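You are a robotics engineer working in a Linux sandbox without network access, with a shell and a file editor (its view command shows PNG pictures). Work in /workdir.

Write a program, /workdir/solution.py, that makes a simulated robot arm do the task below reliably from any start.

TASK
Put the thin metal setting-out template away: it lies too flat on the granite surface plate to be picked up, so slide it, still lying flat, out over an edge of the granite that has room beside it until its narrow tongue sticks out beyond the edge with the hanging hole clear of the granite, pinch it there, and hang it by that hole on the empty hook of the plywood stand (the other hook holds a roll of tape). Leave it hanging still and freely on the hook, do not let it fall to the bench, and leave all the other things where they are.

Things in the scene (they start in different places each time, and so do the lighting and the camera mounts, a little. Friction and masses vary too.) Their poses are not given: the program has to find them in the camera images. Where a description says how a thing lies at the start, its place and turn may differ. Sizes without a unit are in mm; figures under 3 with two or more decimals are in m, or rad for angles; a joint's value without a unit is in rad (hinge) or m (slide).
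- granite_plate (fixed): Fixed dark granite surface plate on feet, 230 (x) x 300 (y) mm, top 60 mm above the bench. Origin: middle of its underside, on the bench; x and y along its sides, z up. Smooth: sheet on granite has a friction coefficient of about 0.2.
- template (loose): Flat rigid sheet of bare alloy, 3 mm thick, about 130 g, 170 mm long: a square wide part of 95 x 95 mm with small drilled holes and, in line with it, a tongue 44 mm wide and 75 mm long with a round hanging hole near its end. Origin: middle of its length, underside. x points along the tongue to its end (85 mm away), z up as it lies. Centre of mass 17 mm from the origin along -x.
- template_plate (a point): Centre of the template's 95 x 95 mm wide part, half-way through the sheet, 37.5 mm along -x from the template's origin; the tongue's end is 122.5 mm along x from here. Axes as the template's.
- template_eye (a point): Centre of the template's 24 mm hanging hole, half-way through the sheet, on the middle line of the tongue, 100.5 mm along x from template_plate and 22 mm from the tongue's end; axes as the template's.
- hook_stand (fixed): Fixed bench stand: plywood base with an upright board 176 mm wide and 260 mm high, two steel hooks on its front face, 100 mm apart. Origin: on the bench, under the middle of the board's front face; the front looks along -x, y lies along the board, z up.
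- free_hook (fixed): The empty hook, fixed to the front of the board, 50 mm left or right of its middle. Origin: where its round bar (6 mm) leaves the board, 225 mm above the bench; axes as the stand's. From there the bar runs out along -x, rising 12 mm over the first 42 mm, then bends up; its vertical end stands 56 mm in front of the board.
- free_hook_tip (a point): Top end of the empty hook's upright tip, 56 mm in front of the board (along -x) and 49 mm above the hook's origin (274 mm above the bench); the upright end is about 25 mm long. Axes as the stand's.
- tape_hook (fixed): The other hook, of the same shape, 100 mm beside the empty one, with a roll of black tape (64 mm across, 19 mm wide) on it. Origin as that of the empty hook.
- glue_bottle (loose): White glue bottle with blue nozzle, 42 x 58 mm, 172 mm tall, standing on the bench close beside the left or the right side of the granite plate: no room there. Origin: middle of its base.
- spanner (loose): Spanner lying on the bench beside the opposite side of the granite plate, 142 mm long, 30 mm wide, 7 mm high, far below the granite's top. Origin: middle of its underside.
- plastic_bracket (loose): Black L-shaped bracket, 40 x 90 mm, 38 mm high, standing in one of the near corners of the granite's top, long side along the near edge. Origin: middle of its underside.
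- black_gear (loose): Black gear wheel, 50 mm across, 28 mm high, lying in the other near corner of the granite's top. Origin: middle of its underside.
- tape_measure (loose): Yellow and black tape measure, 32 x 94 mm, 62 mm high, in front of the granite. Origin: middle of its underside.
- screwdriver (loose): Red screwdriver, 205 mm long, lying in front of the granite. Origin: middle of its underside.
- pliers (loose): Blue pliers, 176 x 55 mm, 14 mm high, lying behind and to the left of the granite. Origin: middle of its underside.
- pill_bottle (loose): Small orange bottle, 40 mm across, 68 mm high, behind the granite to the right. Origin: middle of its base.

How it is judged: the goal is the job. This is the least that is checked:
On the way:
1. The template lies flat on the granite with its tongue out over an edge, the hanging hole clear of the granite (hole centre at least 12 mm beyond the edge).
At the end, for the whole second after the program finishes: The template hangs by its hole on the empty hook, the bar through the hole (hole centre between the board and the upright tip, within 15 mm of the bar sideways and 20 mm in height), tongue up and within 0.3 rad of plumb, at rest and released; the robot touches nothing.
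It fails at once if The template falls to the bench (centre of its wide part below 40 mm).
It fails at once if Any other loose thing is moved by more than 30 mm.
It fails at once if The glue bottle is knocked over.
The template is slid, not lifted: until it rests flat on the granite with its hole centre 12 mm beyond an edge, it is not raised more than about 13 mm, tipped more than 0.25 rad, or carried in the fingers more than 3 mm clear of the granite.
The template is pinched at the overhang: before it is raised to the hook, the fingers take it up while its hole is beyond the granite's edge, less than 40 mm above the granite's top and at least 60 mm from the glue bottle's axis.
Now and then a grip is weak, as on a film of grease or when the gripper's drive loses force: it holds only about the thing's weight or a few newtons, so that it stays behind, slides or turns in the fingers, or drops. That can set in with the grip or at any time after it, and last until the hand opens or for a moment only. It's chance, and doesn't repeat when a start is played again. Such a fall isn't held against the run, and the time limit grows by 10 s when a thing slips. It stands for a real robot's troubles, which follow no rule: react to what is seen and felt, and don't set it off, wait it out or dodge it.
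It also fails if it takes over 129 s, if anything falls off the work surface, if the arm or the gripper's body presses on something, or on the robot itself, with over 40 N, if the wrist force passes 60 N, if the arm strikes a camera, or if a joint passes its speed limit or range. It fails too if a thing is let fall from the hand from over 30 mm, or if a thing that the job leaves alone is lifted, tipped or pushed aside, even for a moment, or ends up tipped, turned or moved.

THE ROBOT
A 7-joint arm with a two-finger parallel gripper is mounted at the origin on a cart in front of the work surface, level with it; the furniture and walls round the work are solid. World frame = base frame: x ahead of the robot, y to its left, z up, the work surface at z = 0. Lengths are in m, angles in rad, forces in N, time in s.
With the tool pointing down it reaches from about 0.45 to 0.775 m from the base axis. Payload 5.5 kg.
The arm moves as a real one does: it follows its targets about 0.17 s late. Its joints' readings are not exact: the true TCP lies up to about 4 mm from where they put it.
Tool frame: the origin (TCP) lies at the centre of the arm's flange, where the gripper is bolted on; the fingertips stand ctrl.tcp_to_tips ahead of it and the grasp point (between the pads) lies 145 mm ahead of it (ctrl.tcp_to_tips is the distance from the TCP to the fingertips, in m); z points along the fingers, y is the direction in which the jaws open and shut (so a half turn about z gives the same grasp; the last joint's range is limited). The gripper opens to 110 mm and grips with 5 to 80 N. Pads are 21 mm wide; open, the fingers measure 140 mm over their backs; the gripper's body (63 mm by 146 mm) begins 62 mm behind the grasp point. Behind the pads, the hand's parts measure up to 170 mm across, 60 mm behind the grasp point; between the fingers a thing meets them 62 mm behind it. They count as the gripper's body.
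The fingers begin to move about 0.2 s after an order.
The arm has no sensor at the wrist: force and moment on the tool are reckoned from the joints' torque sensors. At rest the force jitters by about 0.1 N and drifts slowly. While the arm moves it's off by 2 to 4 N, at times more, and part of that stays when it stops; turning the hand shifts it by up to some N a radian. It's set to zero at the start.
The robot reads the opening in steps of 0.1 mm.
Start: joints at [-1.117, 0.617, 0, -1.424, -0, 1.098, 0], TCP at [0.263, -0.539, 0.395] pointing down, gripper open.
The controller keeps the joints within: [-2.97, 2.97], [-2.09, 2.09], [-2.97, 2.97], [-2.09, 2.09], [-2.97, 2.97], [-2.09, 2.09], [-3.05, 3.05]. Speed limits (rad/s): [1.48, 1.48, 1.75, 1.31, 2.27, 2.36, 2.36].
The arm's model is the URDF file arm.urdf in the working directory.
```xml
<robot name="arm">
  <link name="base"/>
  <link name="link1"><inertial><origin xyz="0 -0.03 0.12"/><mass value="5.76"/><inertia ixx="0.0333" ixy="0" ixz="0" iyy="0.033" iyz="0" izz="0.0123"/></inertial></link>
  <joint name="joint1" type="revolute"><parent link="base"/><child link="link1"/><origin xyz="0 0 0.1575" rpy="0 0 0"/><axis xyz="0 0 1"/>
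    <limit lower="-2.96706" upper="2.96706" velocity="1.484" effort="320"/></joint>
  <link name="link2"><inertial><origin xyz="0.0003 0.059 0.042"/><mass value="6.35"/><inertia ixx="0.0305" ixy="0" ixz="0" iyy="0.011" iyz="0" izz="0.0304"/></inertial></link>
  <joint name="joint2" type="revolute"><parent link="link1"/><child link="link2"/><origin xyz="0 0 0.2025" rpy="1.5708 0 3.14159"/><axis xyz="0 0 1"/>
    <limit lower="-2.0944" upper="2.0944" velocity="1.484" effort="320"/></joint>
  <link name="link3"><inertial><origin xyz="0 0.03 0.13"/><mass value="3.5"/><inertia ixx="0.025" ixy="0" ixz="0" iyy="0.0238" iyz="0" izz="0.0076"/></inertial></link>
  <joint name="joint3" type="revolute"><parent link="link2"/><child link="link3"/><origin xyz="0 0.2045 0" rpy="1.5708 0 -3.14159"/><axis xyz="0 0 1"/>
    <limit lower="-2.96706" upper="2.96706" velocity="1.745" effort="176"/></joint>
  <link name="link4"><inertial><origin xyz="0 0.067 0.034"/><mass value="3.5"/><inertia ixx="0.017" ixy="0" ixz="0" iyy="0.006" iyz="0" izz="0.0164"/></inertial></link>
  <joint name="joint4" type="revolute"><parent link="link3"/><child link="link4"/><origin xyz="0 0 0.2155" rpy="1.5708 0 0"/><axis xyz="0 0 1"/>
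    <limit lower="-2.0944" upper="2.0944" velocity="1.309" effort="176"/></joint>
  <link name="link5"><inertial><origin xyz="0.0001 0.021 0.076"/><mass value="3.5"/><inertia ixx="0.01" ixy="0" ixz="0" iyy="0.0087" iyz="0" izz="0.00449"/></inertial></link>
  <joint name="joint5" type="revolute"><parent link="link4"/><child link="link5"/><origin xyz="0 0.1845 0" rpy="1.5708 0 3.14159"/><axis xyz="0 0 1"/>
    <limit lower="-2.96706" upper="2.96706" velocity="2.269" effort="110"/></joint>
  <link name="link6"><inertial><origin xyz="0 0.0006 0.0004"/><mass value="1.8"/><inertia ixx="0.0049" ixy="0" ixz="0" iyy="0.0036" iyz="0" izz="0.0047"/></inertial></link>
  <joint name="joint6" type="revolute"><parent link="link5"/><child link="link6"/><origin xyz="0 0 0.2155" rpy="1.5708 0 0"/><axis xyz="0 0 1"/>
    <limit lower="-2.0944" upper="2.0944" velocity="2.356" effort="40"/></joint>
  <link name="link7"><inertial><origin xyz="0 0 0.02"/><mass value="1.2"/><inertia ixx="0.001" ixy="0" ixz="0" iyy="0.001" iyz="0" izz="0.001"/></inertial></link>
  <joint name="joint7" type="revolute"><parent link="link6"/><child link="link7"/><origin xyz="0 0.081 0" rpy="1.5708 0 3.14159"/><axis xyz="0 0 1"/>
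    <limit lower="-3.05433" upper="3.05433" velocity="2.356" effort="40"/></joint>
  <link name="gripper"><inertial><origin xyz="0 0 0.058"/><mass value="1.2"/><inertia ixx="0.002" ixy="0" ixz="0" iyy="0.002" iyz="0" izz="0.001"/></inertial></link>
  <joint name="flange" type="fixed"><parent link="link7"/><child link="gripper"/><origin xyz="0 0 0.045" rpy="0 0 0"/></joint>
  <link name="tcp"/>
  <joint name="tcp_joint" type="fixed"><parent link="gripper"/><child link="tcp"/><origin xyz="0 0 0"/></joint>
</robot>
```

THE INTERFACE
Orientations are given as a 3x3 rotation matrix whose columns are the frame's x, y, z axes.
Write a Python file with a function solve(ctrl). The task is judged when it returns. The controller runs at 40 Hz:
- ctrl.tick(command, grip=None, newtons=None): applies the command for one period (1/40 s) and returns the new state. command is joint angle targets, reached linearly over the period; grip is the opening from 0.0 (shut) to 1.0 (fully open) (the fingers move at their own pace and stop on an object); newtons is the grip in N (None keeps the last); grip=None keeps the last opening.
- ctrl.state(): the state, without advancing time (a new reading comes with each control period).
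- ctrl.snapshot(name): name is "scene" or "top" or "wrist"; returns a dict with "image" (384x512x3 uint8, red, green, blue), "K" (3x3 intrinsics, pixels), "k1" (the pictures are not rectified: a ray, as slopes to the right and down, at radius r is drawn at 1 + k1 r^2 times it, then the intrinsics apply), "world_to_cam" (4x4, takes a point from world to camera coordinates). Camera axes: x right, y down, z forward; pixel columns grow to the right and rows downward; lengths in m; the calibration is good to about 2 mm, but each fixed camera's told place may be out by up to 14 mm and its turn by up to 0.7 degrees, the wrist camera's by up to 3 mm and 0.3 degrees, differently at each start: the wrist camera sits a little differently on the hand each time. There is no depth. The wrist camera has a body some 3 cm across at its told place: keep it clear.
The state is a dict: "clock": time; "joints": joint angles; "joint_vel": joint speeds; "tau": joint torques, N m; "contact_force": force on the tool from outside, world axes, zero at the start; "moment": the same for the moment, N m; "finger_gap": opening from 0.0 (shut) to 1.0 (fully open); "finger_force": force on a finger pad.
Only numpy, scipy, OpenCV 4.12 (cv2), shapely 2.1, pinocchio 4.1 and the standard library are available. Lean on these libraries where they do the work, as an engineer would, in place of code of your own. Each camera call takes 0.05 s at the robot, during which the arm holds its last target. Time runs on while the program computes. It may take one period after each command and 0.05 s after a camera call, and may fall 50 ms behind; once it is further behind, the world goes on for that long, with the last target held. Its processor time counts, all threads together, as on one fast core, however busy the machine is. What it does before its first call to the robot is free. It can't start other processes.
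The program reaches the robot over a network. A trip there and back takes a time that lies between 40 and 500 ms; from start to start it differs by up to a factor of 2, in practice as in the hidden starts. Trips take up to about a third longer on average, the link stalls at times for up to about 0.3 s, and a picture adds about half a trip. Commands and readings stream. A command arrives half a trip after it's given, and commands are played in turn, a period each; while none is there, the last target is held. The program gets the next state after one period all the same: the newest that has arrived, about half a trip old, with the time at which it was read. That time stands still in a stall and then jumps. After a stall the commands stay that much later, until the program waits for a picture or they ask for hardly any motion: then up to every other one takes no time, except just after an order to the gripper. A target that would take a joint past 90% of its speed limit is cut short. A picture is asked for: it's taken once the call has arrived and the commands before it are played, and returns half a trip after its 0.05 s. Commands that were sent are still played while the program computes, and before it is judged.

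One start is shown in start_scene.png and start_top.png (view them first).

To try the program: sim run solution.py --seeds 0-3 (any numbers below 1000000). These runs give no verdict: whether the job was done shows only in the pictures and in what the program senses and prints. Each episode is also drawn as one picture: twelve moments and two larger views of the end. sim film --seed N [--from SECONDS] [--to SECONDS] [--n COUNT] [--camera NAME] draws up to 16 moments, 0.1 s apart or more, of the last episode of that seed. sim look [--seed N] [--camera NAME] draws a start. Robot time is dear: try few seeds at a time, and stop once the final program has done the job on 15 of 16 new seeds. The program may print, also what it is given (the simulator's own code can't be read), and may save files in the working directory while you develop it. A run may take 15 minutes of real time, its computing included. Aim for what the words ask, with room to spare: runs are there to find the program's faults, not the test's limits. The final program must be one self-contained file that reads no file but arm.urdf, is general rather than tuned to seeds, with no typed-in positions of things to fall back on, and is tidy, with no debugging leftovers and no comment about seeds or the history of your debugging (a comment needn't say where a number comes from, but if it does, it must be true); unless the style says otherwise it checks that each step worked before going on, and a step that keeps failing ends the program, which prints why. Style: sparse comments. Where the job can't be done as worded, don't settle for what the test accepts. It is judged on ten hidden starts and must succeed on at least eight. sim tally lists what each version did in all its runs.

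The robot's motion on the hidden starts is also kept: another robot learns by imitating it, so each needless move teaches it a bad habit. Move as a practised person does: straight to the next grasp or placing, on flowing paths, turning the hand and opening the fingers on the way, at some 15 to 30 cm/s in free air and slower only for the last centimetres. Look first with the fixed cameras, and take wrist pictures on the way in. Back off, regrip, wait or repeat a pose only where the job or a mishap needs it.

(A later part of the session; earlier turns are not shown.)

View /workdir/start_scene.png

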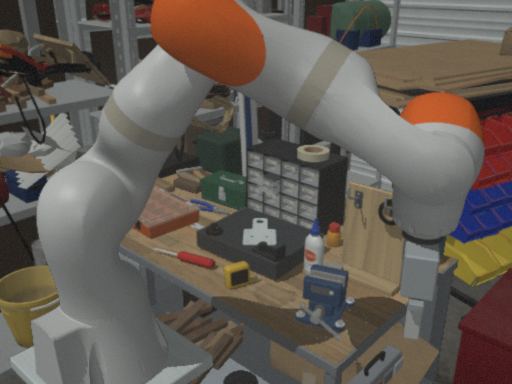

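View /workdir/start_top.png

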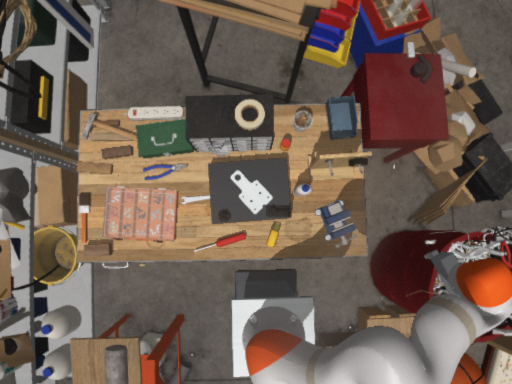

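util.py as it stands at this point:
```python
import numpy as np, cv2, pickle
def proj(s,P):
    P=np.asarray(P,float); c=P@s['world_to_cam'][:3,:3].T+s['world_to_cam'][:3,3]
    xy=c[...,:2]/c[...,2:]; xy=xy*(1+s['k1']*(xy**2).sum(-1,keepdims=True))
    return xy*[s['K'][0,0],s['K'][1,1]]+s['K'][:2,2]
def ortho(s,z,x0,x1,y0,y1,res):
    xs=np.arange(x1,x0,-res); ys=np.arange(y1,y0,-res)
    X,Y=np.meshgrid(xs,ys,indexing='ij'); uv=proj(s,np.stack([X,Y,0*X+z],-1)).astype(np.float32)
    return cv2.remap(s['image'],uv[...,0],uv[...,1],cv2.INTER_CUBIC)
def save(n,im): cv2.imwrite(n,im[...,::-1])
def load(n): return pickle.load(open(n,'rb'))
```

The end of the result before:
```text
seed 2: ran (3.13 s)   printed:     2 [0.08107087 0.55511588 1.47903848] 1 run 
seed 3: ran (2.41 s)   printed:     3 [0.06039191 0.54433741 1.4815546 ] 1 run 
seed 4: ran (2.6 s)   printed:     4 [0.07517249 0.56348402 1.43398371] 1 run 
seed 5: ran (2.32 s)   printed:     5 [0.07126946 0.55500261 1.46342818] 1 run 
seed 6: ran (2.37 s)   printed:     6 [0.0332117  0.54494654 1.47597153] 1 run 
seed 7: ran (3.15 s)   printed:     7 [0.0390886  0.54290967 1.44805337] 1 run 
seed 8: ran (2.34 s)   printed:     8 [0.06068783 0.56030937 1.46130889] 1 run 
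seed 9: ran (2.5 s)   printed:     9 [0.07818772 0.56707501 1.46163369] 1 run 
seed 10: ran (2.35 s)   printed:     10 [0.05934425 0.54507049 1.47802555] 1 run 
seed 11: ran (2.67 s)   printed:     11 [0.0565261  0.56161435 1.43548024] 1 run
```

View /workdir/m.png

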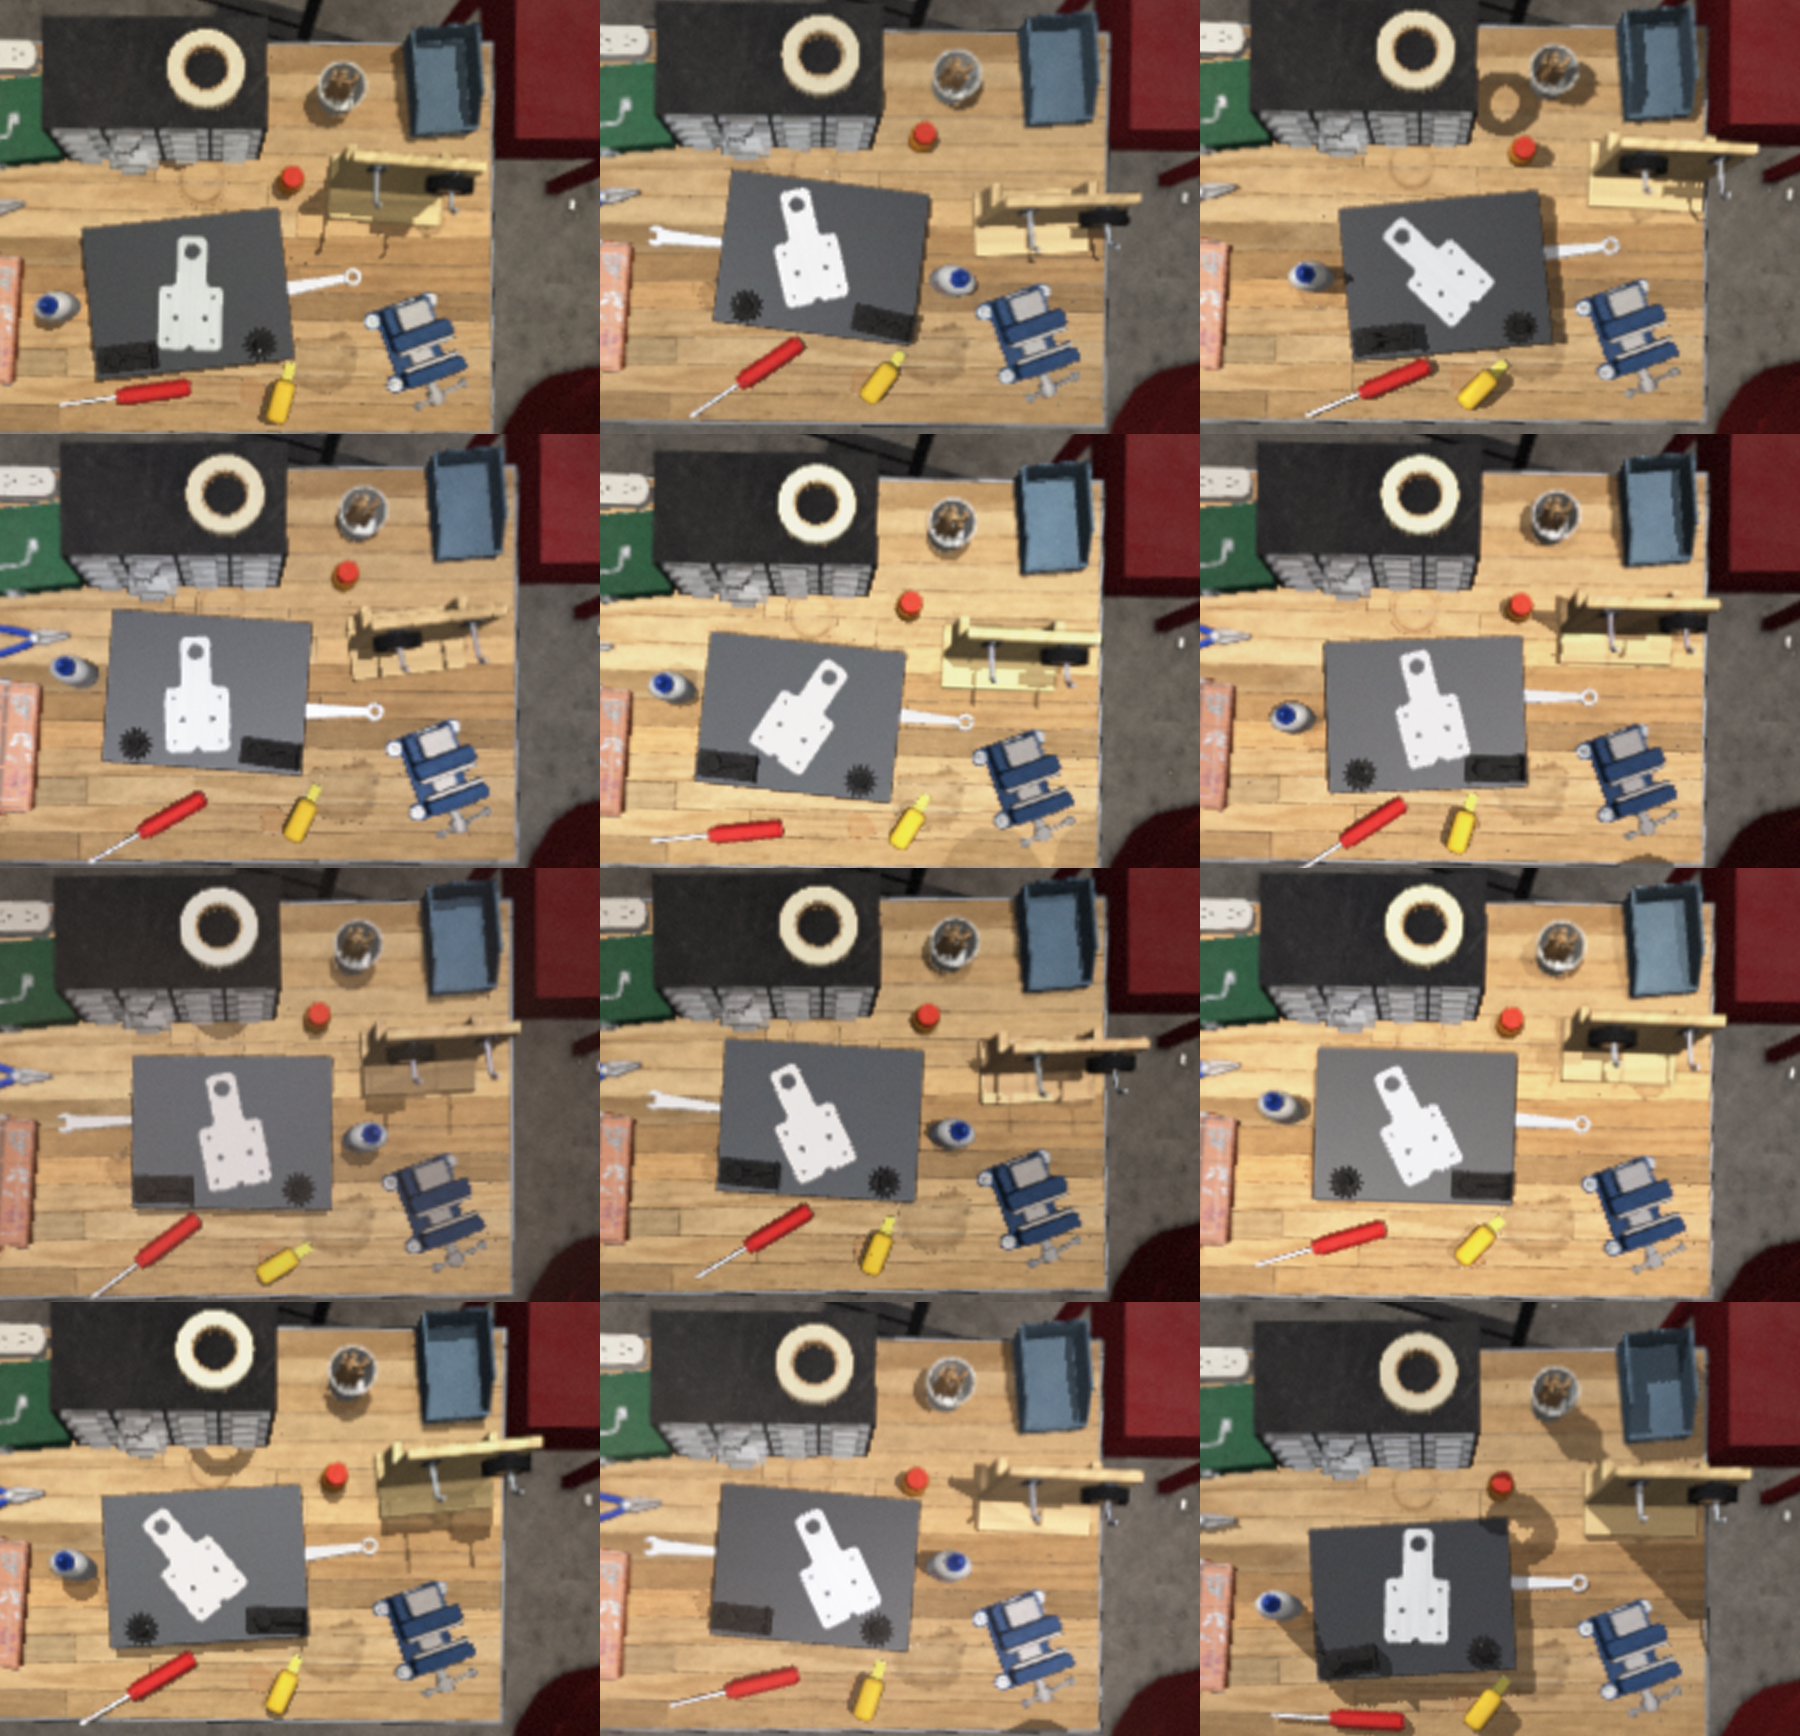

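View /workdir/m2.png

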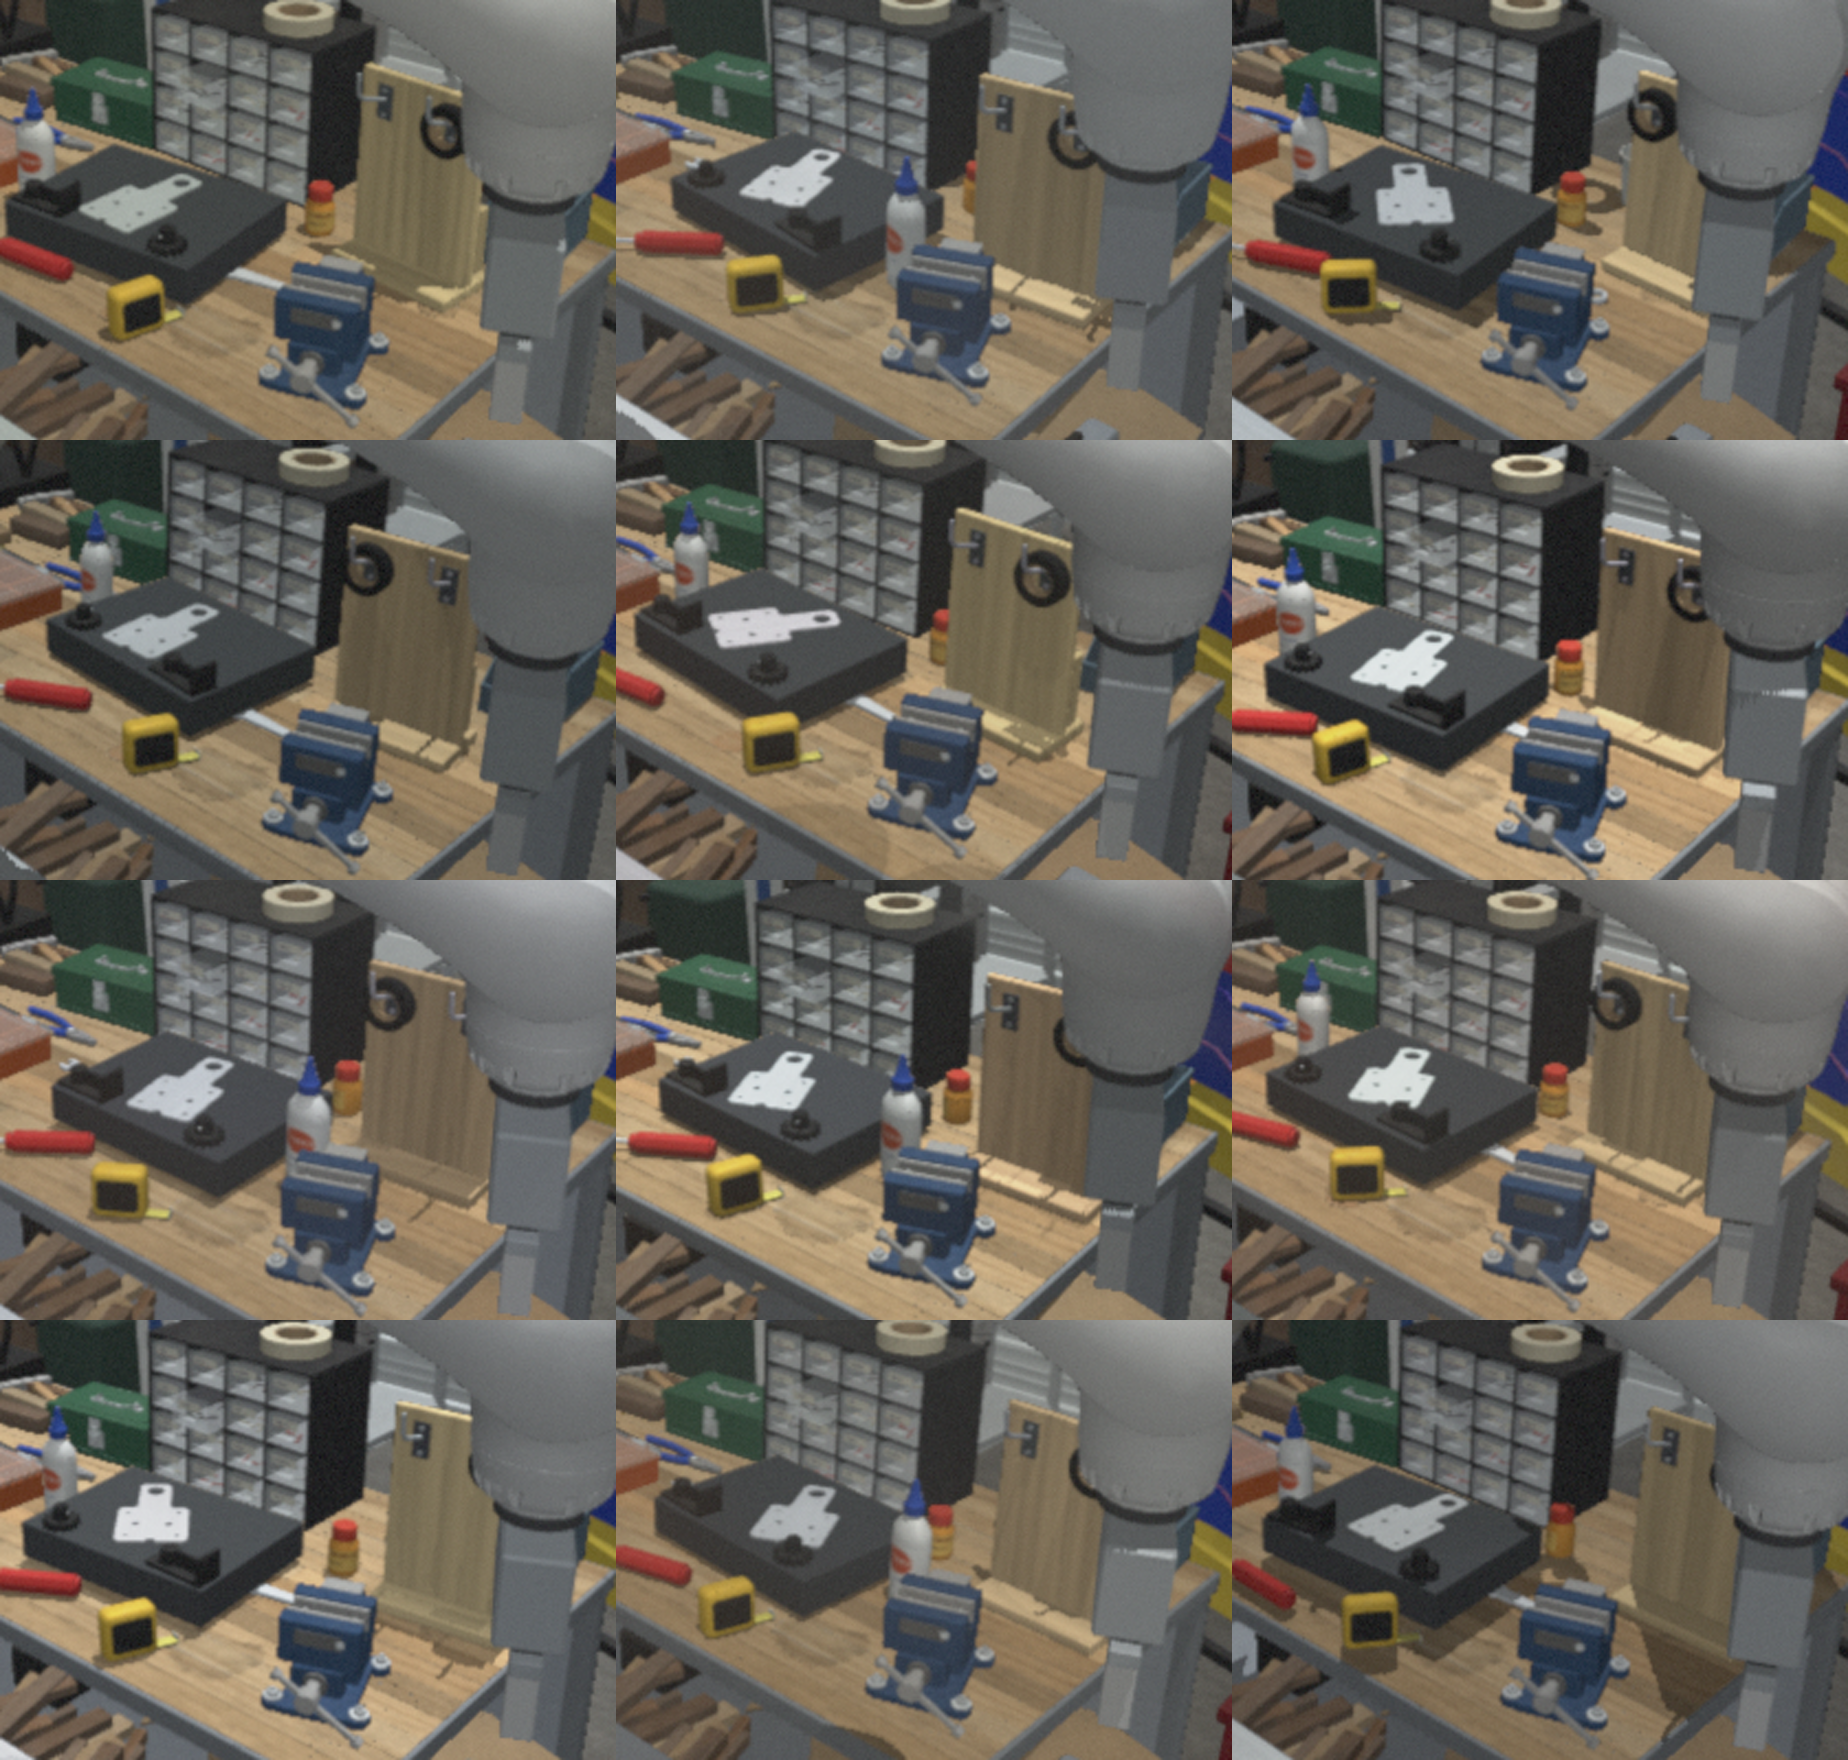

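```bash
cd /workdir; cat > ex1.py <<'E'
import numpy as np, pickle, os, pinocchio as pin
from scipy.spatial.transform import Rotation as Rot
M=pin.buildModelFromUrdf('arm.urdf'); D=M.createData(); F=M.getFrameId('tcp')
def fk(q):
    pin.framesForwardKinematics(M,D,q); return D.oMf[F].homogeneous.copy()
def ik(T,q):
    q=q.copy()
    for i in range(100):
        C=fk(q); e=np.r_[T[:3,3]-C[:3,3],pin.log3(T[:3,:3]@C[:3,:3].T)]
        if np.abs(e).max()<1e-6: break
        J=pin.computeFrameJacobian(M,D,q,F,pin.LOCAL_WORLD_ALIGNED); J[:,2]=0
        d=J.T@np.linalg.solve(J@J.T+1e-5*np.eye(6),e); q+=d*min(1,0.3/np.abs(d).max())
    return q
def pose(p,yaw,pitch):
    T=np.eye(4); T[:3,:3]=(Rot.from_euler('z',yaw)*Rot.from_euler('y',np.pi-pitch)).as_matrix(); T[:3,3]=p; return T
P=[pose([0.42,-0.30,0.46],0,0.7),pose([0.44,-0.22,0.44],0,0.8),pose([0.47,-0.12,0.42],-0.4,0.7),pose([0.46,-0.2,0.42],0,0.1),pose([0.50,0.1,0.42],0,0.15),pose([0.50,0.1,0.30],0,0.1),pose([0.50,0.28,0.45],0,0.1)]
def solve(ctrl):
    q=ctrl.state()['joints'].copy(); out=[ctrl.snapshot('top'),ctrl.snapshot('scene')]
    for T in P:
        q1=ik(T,q); n=int(40*max(1.0,2.2*np.abs(q1-q).max()))
        for i in range(1,n+1):
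            s=i/n; ctrl.tick(q+(q1-q)*s*s*(3-2*s),grip=0.5 if T is P[-1] else None)
        q=q1
        for i in range(10): st=ctrl.tick(q)
        s=ctrl.snapshot('wrist'); s['q']=ctrl.state()['joints']; s['qc']=q; out.append(s)
        print(q.round(2),(s['q']-q).round(4),st['contact_force'].round(2), (np.linalg.inv(fk(s['q']))@np.linalg.inv(s['world_to_cam'])).round(4)[:3].ravel())
        if T is P[4]: out.append(ctrl.snapshot('scene'))
    i=0
    while os.path.exists(f'data/ex{i}.pkl'): i+=1
    pickle.dump(out,open(f'data/ex{i}.pkl','wb'))
if __name__=='__main__':
    q=np.array([-1.117, 0.617, 0, -1.424, -0, 1.098, 0]); print(fk(q))
    for T in P: q=ik(T,q); print(q.round(2))
E
python ex1.py
```

```text
[[-4.38378980e-01  8.98789506e-01  1.13717825e-03  2.62994556e-01]
 [ 8.98786494e-01  4.38380455e-01 -2.32699692e-03 -5.39206088e-01]
 [-2.58999713e-03  1.97391162e-06 -9.99996646e-01  3.95331006e-01]
 [ 0.00000000e+00  0.00000000e+00  0.00000000e+00  1.00000000e+00]]
[-0.72  0.27  0.   -1.85  0.82  0.63 -1.31]
[-0.56  0.23  0.   -1.99  1.11  0.44 -1.48]
[-0.22  0.23  0.   -2.03 -0.54  0.23  0.67]
[-0.42  0.36  0.   -1.76  0.05  0.93 -0.45]
[ 0.2   0.36  0.   -1.75 -0.04  0.88  0.23]
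[ 0.2   0.56  0.   -1.83 -0.03  0.66  0.23]
[ 0.52  0.48  0.   -1.49 -0.06  1.08  0.55]
```

```bash
cd /workdir; sim run ex1.py --seeds 1; python - <<'E'
from util import *
o=load('data/ex0.pkl')
ims=[s['image'] for s in o]
up=lambda i:cv2.resize(i,None,fx=1.75,fy=1.75,interpolation=cv2.INTER_CUBIC)
save('m.png',np.vstack([np.hstack([up(ims[2]),up(ims[3])]),np.hstack([up(ims[4]),up(ims[5])])]))
save('m2.png',np.vstack([np.hstack([up(ims[6]),up(ims[7])]),np.hstack([up(ims[8]),up(ims[9])])]))
E
```

View /workdir/m.png

View /workdir/m2.png

```text
seed 1: ran (21.12 s)
  peaks (forces smoothed over 0.04 s; joint_speed as a share of its limit): {'wrist_N': 2.46, 'joint_speed': 0.42}
  printed:
    [-0.72  0.27  0.   -1.85  0.82  0.63 -1.31] [-0.0001  0.0001  0.      0.0001 -0.0002  0.0001  0.0003] [-1.3   5.42  0.74] [ 1.500e-03  9.571e-01  2.899e-01 -7.600e-02 -1.000e+00  1.400e-03
      2.000e-04  4.600e-03 -2.000e-04 -2.899e-01  9.571e-01  2.030e-02]
    [-0.56  0.23  0.   -1.99  1.11  0.44 -1.48] [-0.0002  0.0001  0.      0.0002 -0.0005  0.0003  0.0003] [-1.93  6.08  3.21] [ 6.000e-04  9.571e-01  2.898e-01 -7.610e-02 -1.000e+00  6.000e-04
      1.000e-04  4.500e-03 -0.000e+00 -2.898e-01  9.571e-01  2.010e-02]
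    [-0.22  0.23  0.   -2.03 -0.54  0.23  0.67] [-0.     -0.      0.      0.      0.0001  0.     -0.0002] [-1.38  3.76  2.08] [ 6.000e-04  9.572e-01  2.896e-01 -7.600e-02 -1.000e+00  7.000e-04
     -1.000e-04  4.800e-03 -3.000e-04 -2.896e-01  9.572e-01  2.020e-02]
    [-0.42  0.36  0.   -1.76  0.05  0.93 -0.45] [ 0.0001 -0.      0.     -0.0001 -0.0002 -0.0002  0.0003] [3.36 4.92 0.63] [ 1.500e-03  9.573e-01  2.891e-01 -7.600e-02 -1.000e+00  1.700e-03
     -6.000e-04  4.800e-03 -1.100e-03 -2.891e-01  9.573e-01  2.020e-02]
    [ 0.2   0.36  0.   -1.75 -0.04  0.88  0.23] [-0.0005 -0.      0.     -0.      0.0001  0.     -0.0006] [0.92 5.41 0.02] [ 5.000e-04  9.571e-01  2.897e-01 -7.620e-02 -1.000e+00  6.000e-04
     -2.000e-04  3.900e-03 -3.000e-04 -2.897e-01  9.571e-01  2.030e-02]
    [ 0.2   0.56  0.   -1.83 -0.03  0.66  0.23] [ 0.     -0.0003  0.      0.0001 -0.      0.0003 -0.    ] [1.92 6.57 0.14] [ 7.000e-04  9.572e-01  2.893e-01 -7.620e-02 -1.000e+00  7.000e-04
     -1.000e-04  4.900e-03 -3.000e-04 -2.893e-01  9.572e-01  1.960e-02]
    [ 0.52  0.48  0.   -1.49 -0.06  1.08  0.55] [-0.0005  0.0001  0.     -0.0005  0.     -0.0007 -0.0005] [2.78 6.51 0.78] [ 5.000e-04  9.572e-01  2.894e-01 -7.620e-02 -1.000e+00  5.000e-04
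      0.000e+00  4.100e-03 -1.000e-04 -2.894e-01  9.572e-01  2.100e-02]
seed 1 drawn, picture: /workdir/pics/film_13_1.png
1 run
```

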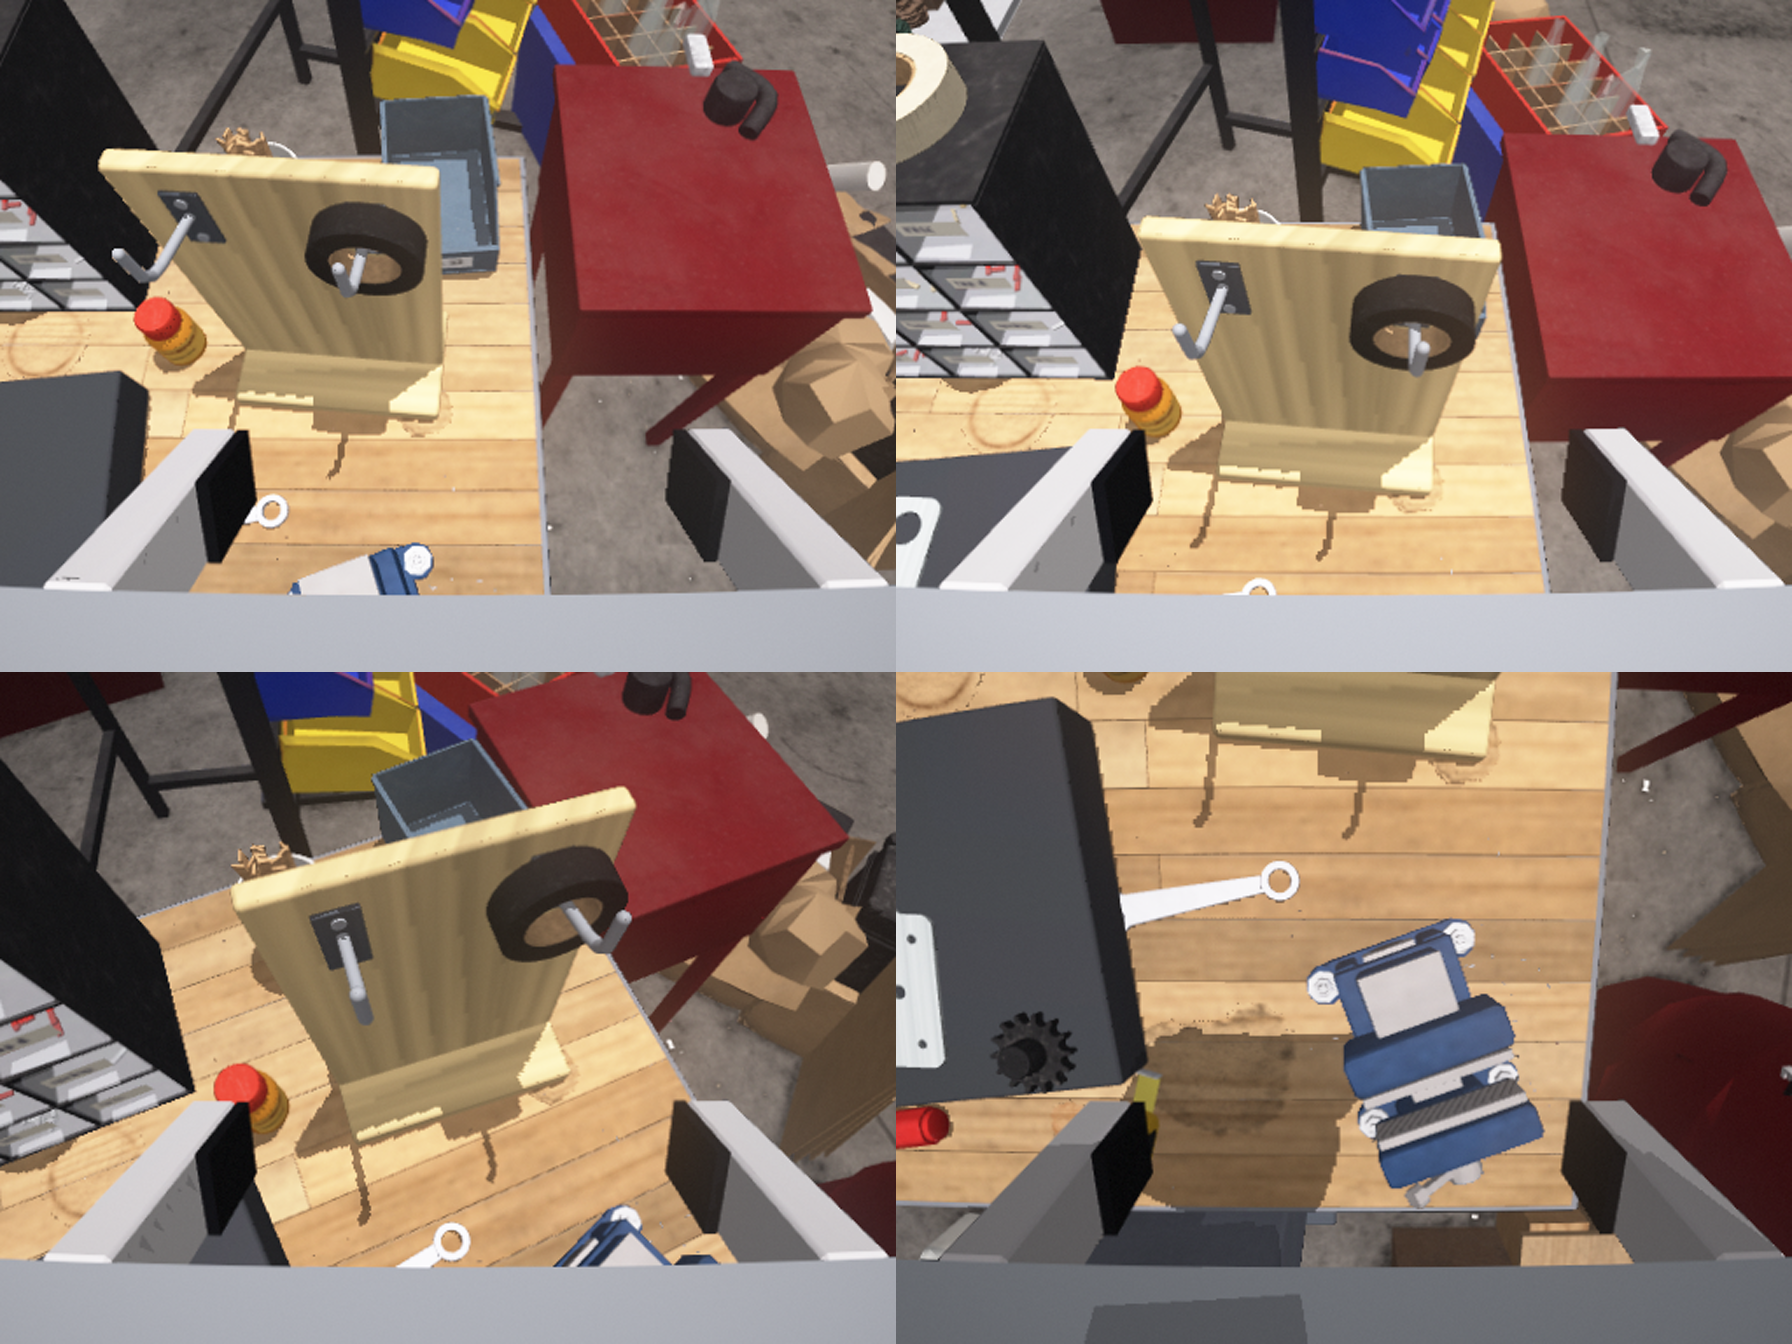

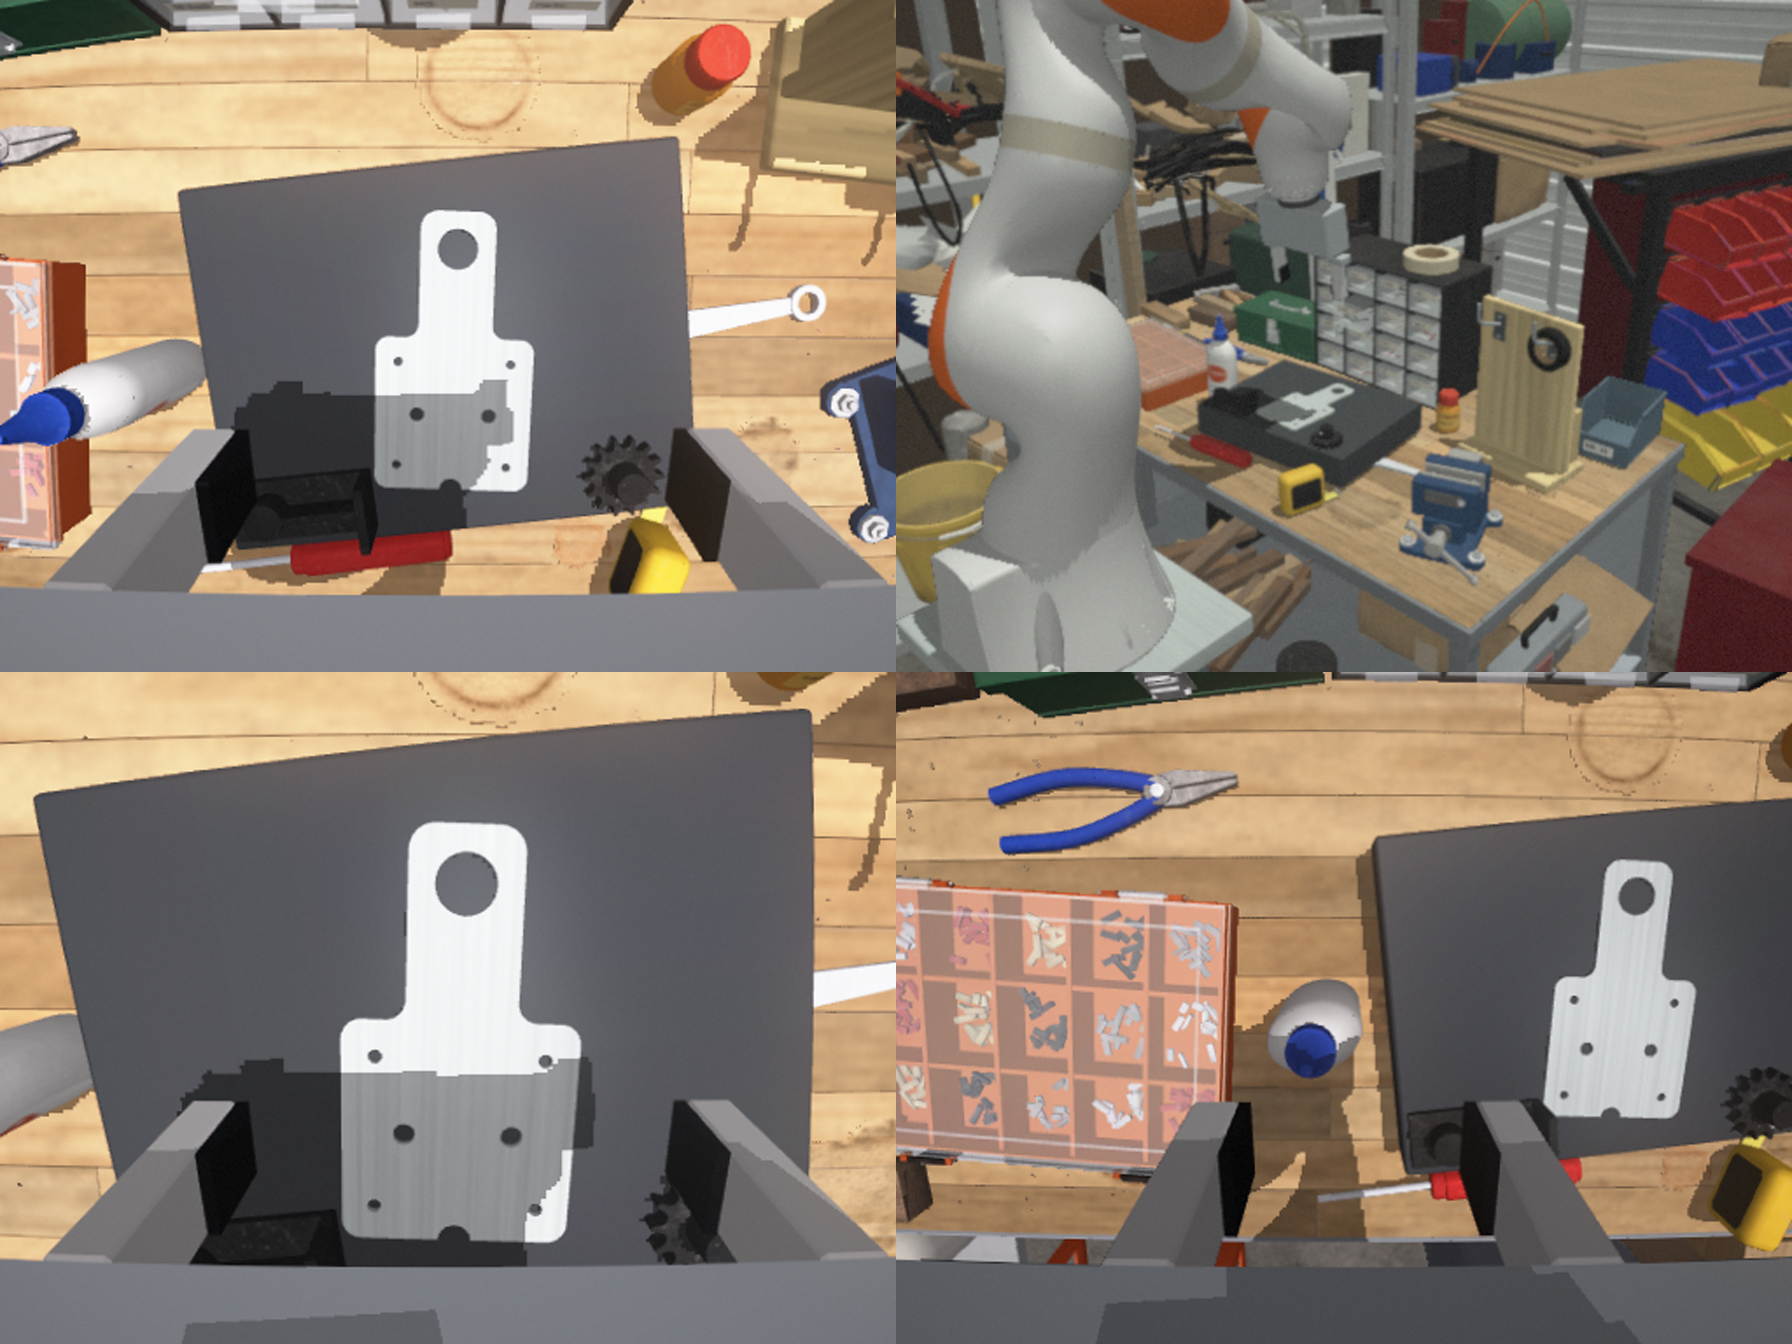

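```bash
cd /workdir; cat >> util.py <<'E'
def ray(s,uv):
    d=(np.asarray(uv,float)-s['K'][:2,2])/s['K'][0,0]; x=d.copy()
    for i in range(10): x=d/(1+s['k1']*(x**2).sum(-1,keepdims=True))
    C=np.linalg.inv(s['world_to_cam']); v=np.concatenate([x,np.ones(x.shape[:-1]+(1,))],-1)@C[:3,:3].T
    return C[:3,3],v/np.linalg.norm(v,axis=-1,keepdims=True)
def onz(s,uv,z):
    o,v=ray(s,uv); return o+v*((z-o[2])/v[...,2:])
def tri(*a):
    A=np.zeros((3,3));b=np.zeros(3)
    for s,uv in a:
        o,v=ray(s,uv); Q=np.eye(3)-np.outer(v,v); A+=Q;b+=Q@o
    return np.linalg.solve(A,b)
E
python - <<'E'
from util import *
o=load('data/ex0.pkl')
f=lambda x,y:((np.array([x%896,y%672])+.5)/1.75-.5)
print('tip',tri((o[2],f(118,254)),(o[3],f(1180,330)),(o[4],f(365,1017))))
print('root',tri((o[2],f(188,218)),(o[3],f(1221,289)),(o[4],f(343,938))))
print('elbow',tri((o[2],f(148,275)),(o[3],f(1197,353)),(o[4],f(358,990))))
print('tip2',tri((o[2],f(339,269)),(o[3],f(1421,347)),(o[4],f(624,917))))
print('board TL',tri((o[2],f(100,167)),(o[3],f(1138,234)),(o[4],f(235,908))))
print('vise jaw',tri((o[5],f(1378,1135)),(o[7],f(1415,470))),tri((o[5],f(1520,1088)),(o[7],f(1482,487))))
print('vise feet',onz(o[5],[f(1322,985),f(1458,938),f(1372,1122),f(1502,1075)],0.015))
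print('vise top',onz(o[5],[f(1345,1050),f(1500,997),f(1545,1135),f(1390,1188),f(1355,980),f(1445,947)],0.1))
print('granite',onz(o[6],[f(178,190),f(678,136)],0.06))
print('cab',onz(o[6],[f(168,30),f(610,28)],0.0))
print('box',onz(o[9],[f(1232,905),f(1228,1100)],0.05))
im=ortho(o[8],0.063,0.40,0.62,0.03,0.19,0.0002)
save('m.png',im)
save('m2.png',np.hstack([cv2.resize(o[2]['image'][80:190,50:160],None,fx=8,fy=8,interpolation=cv2.INTER_CUBIC),cv2.resize(o[3]['image'][110:220,130:240],None,fx=8,fy=8,interpolation=cv2.INTER_CUBIC)]))
E
```

View /workdir/m.png

View /workdir/m2.png

```text
tip [ 0.62375011 -0.14733199  0.27626209]
root [ 0.67826423 -0.15028398  0.23026175]
elbow [ 0.63423394 -0.14739244  0.25021429]
tip2 [ 0.62015453 -0.24575238  0.27330767]
board TL [ 0.68909686 -0.11439458  0.26095306]
vise jaw [ 0.41160596 -0.21009816  0.10943634] [ 0.43970516 -0.29247567  0.10474817]
vise feet [[ 0.48114687 -0.1777451   0.015     ]
 [ 0.5127646  -0.26903815  0.015     ]
 [ 0.38278605 -0.21225378  0.015     ]
 [ 0.41725239 -0.30333575  0.015     ]]
vise top [[ 0.45778092 -0.19363115  0.1       ]
 [ 0.48678737 -0.27665574  0.1       ]
 [ 0.4079123  -0.30629926  0.1       ]
 [ 0.37615366 -0.219149    0.1       ]
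 [ 0.49603237 -0.19903955  0.1       ]
 [ 0.51344948 -0.24633275  0.1       ]]
granite [[ 0.61909016  0.26670906  0.06      ]
 [ 0.64970728 -0.02897599  0.06      ]]
cab [[ 0.73343749  0.29675778  0.        ]
 [ 0.73248879 -0.00274818  0.        ]]
box [[0.57497778 0.35967569 0.05      ]
 [0.44148823 0.36759287 0.05      ]]
```

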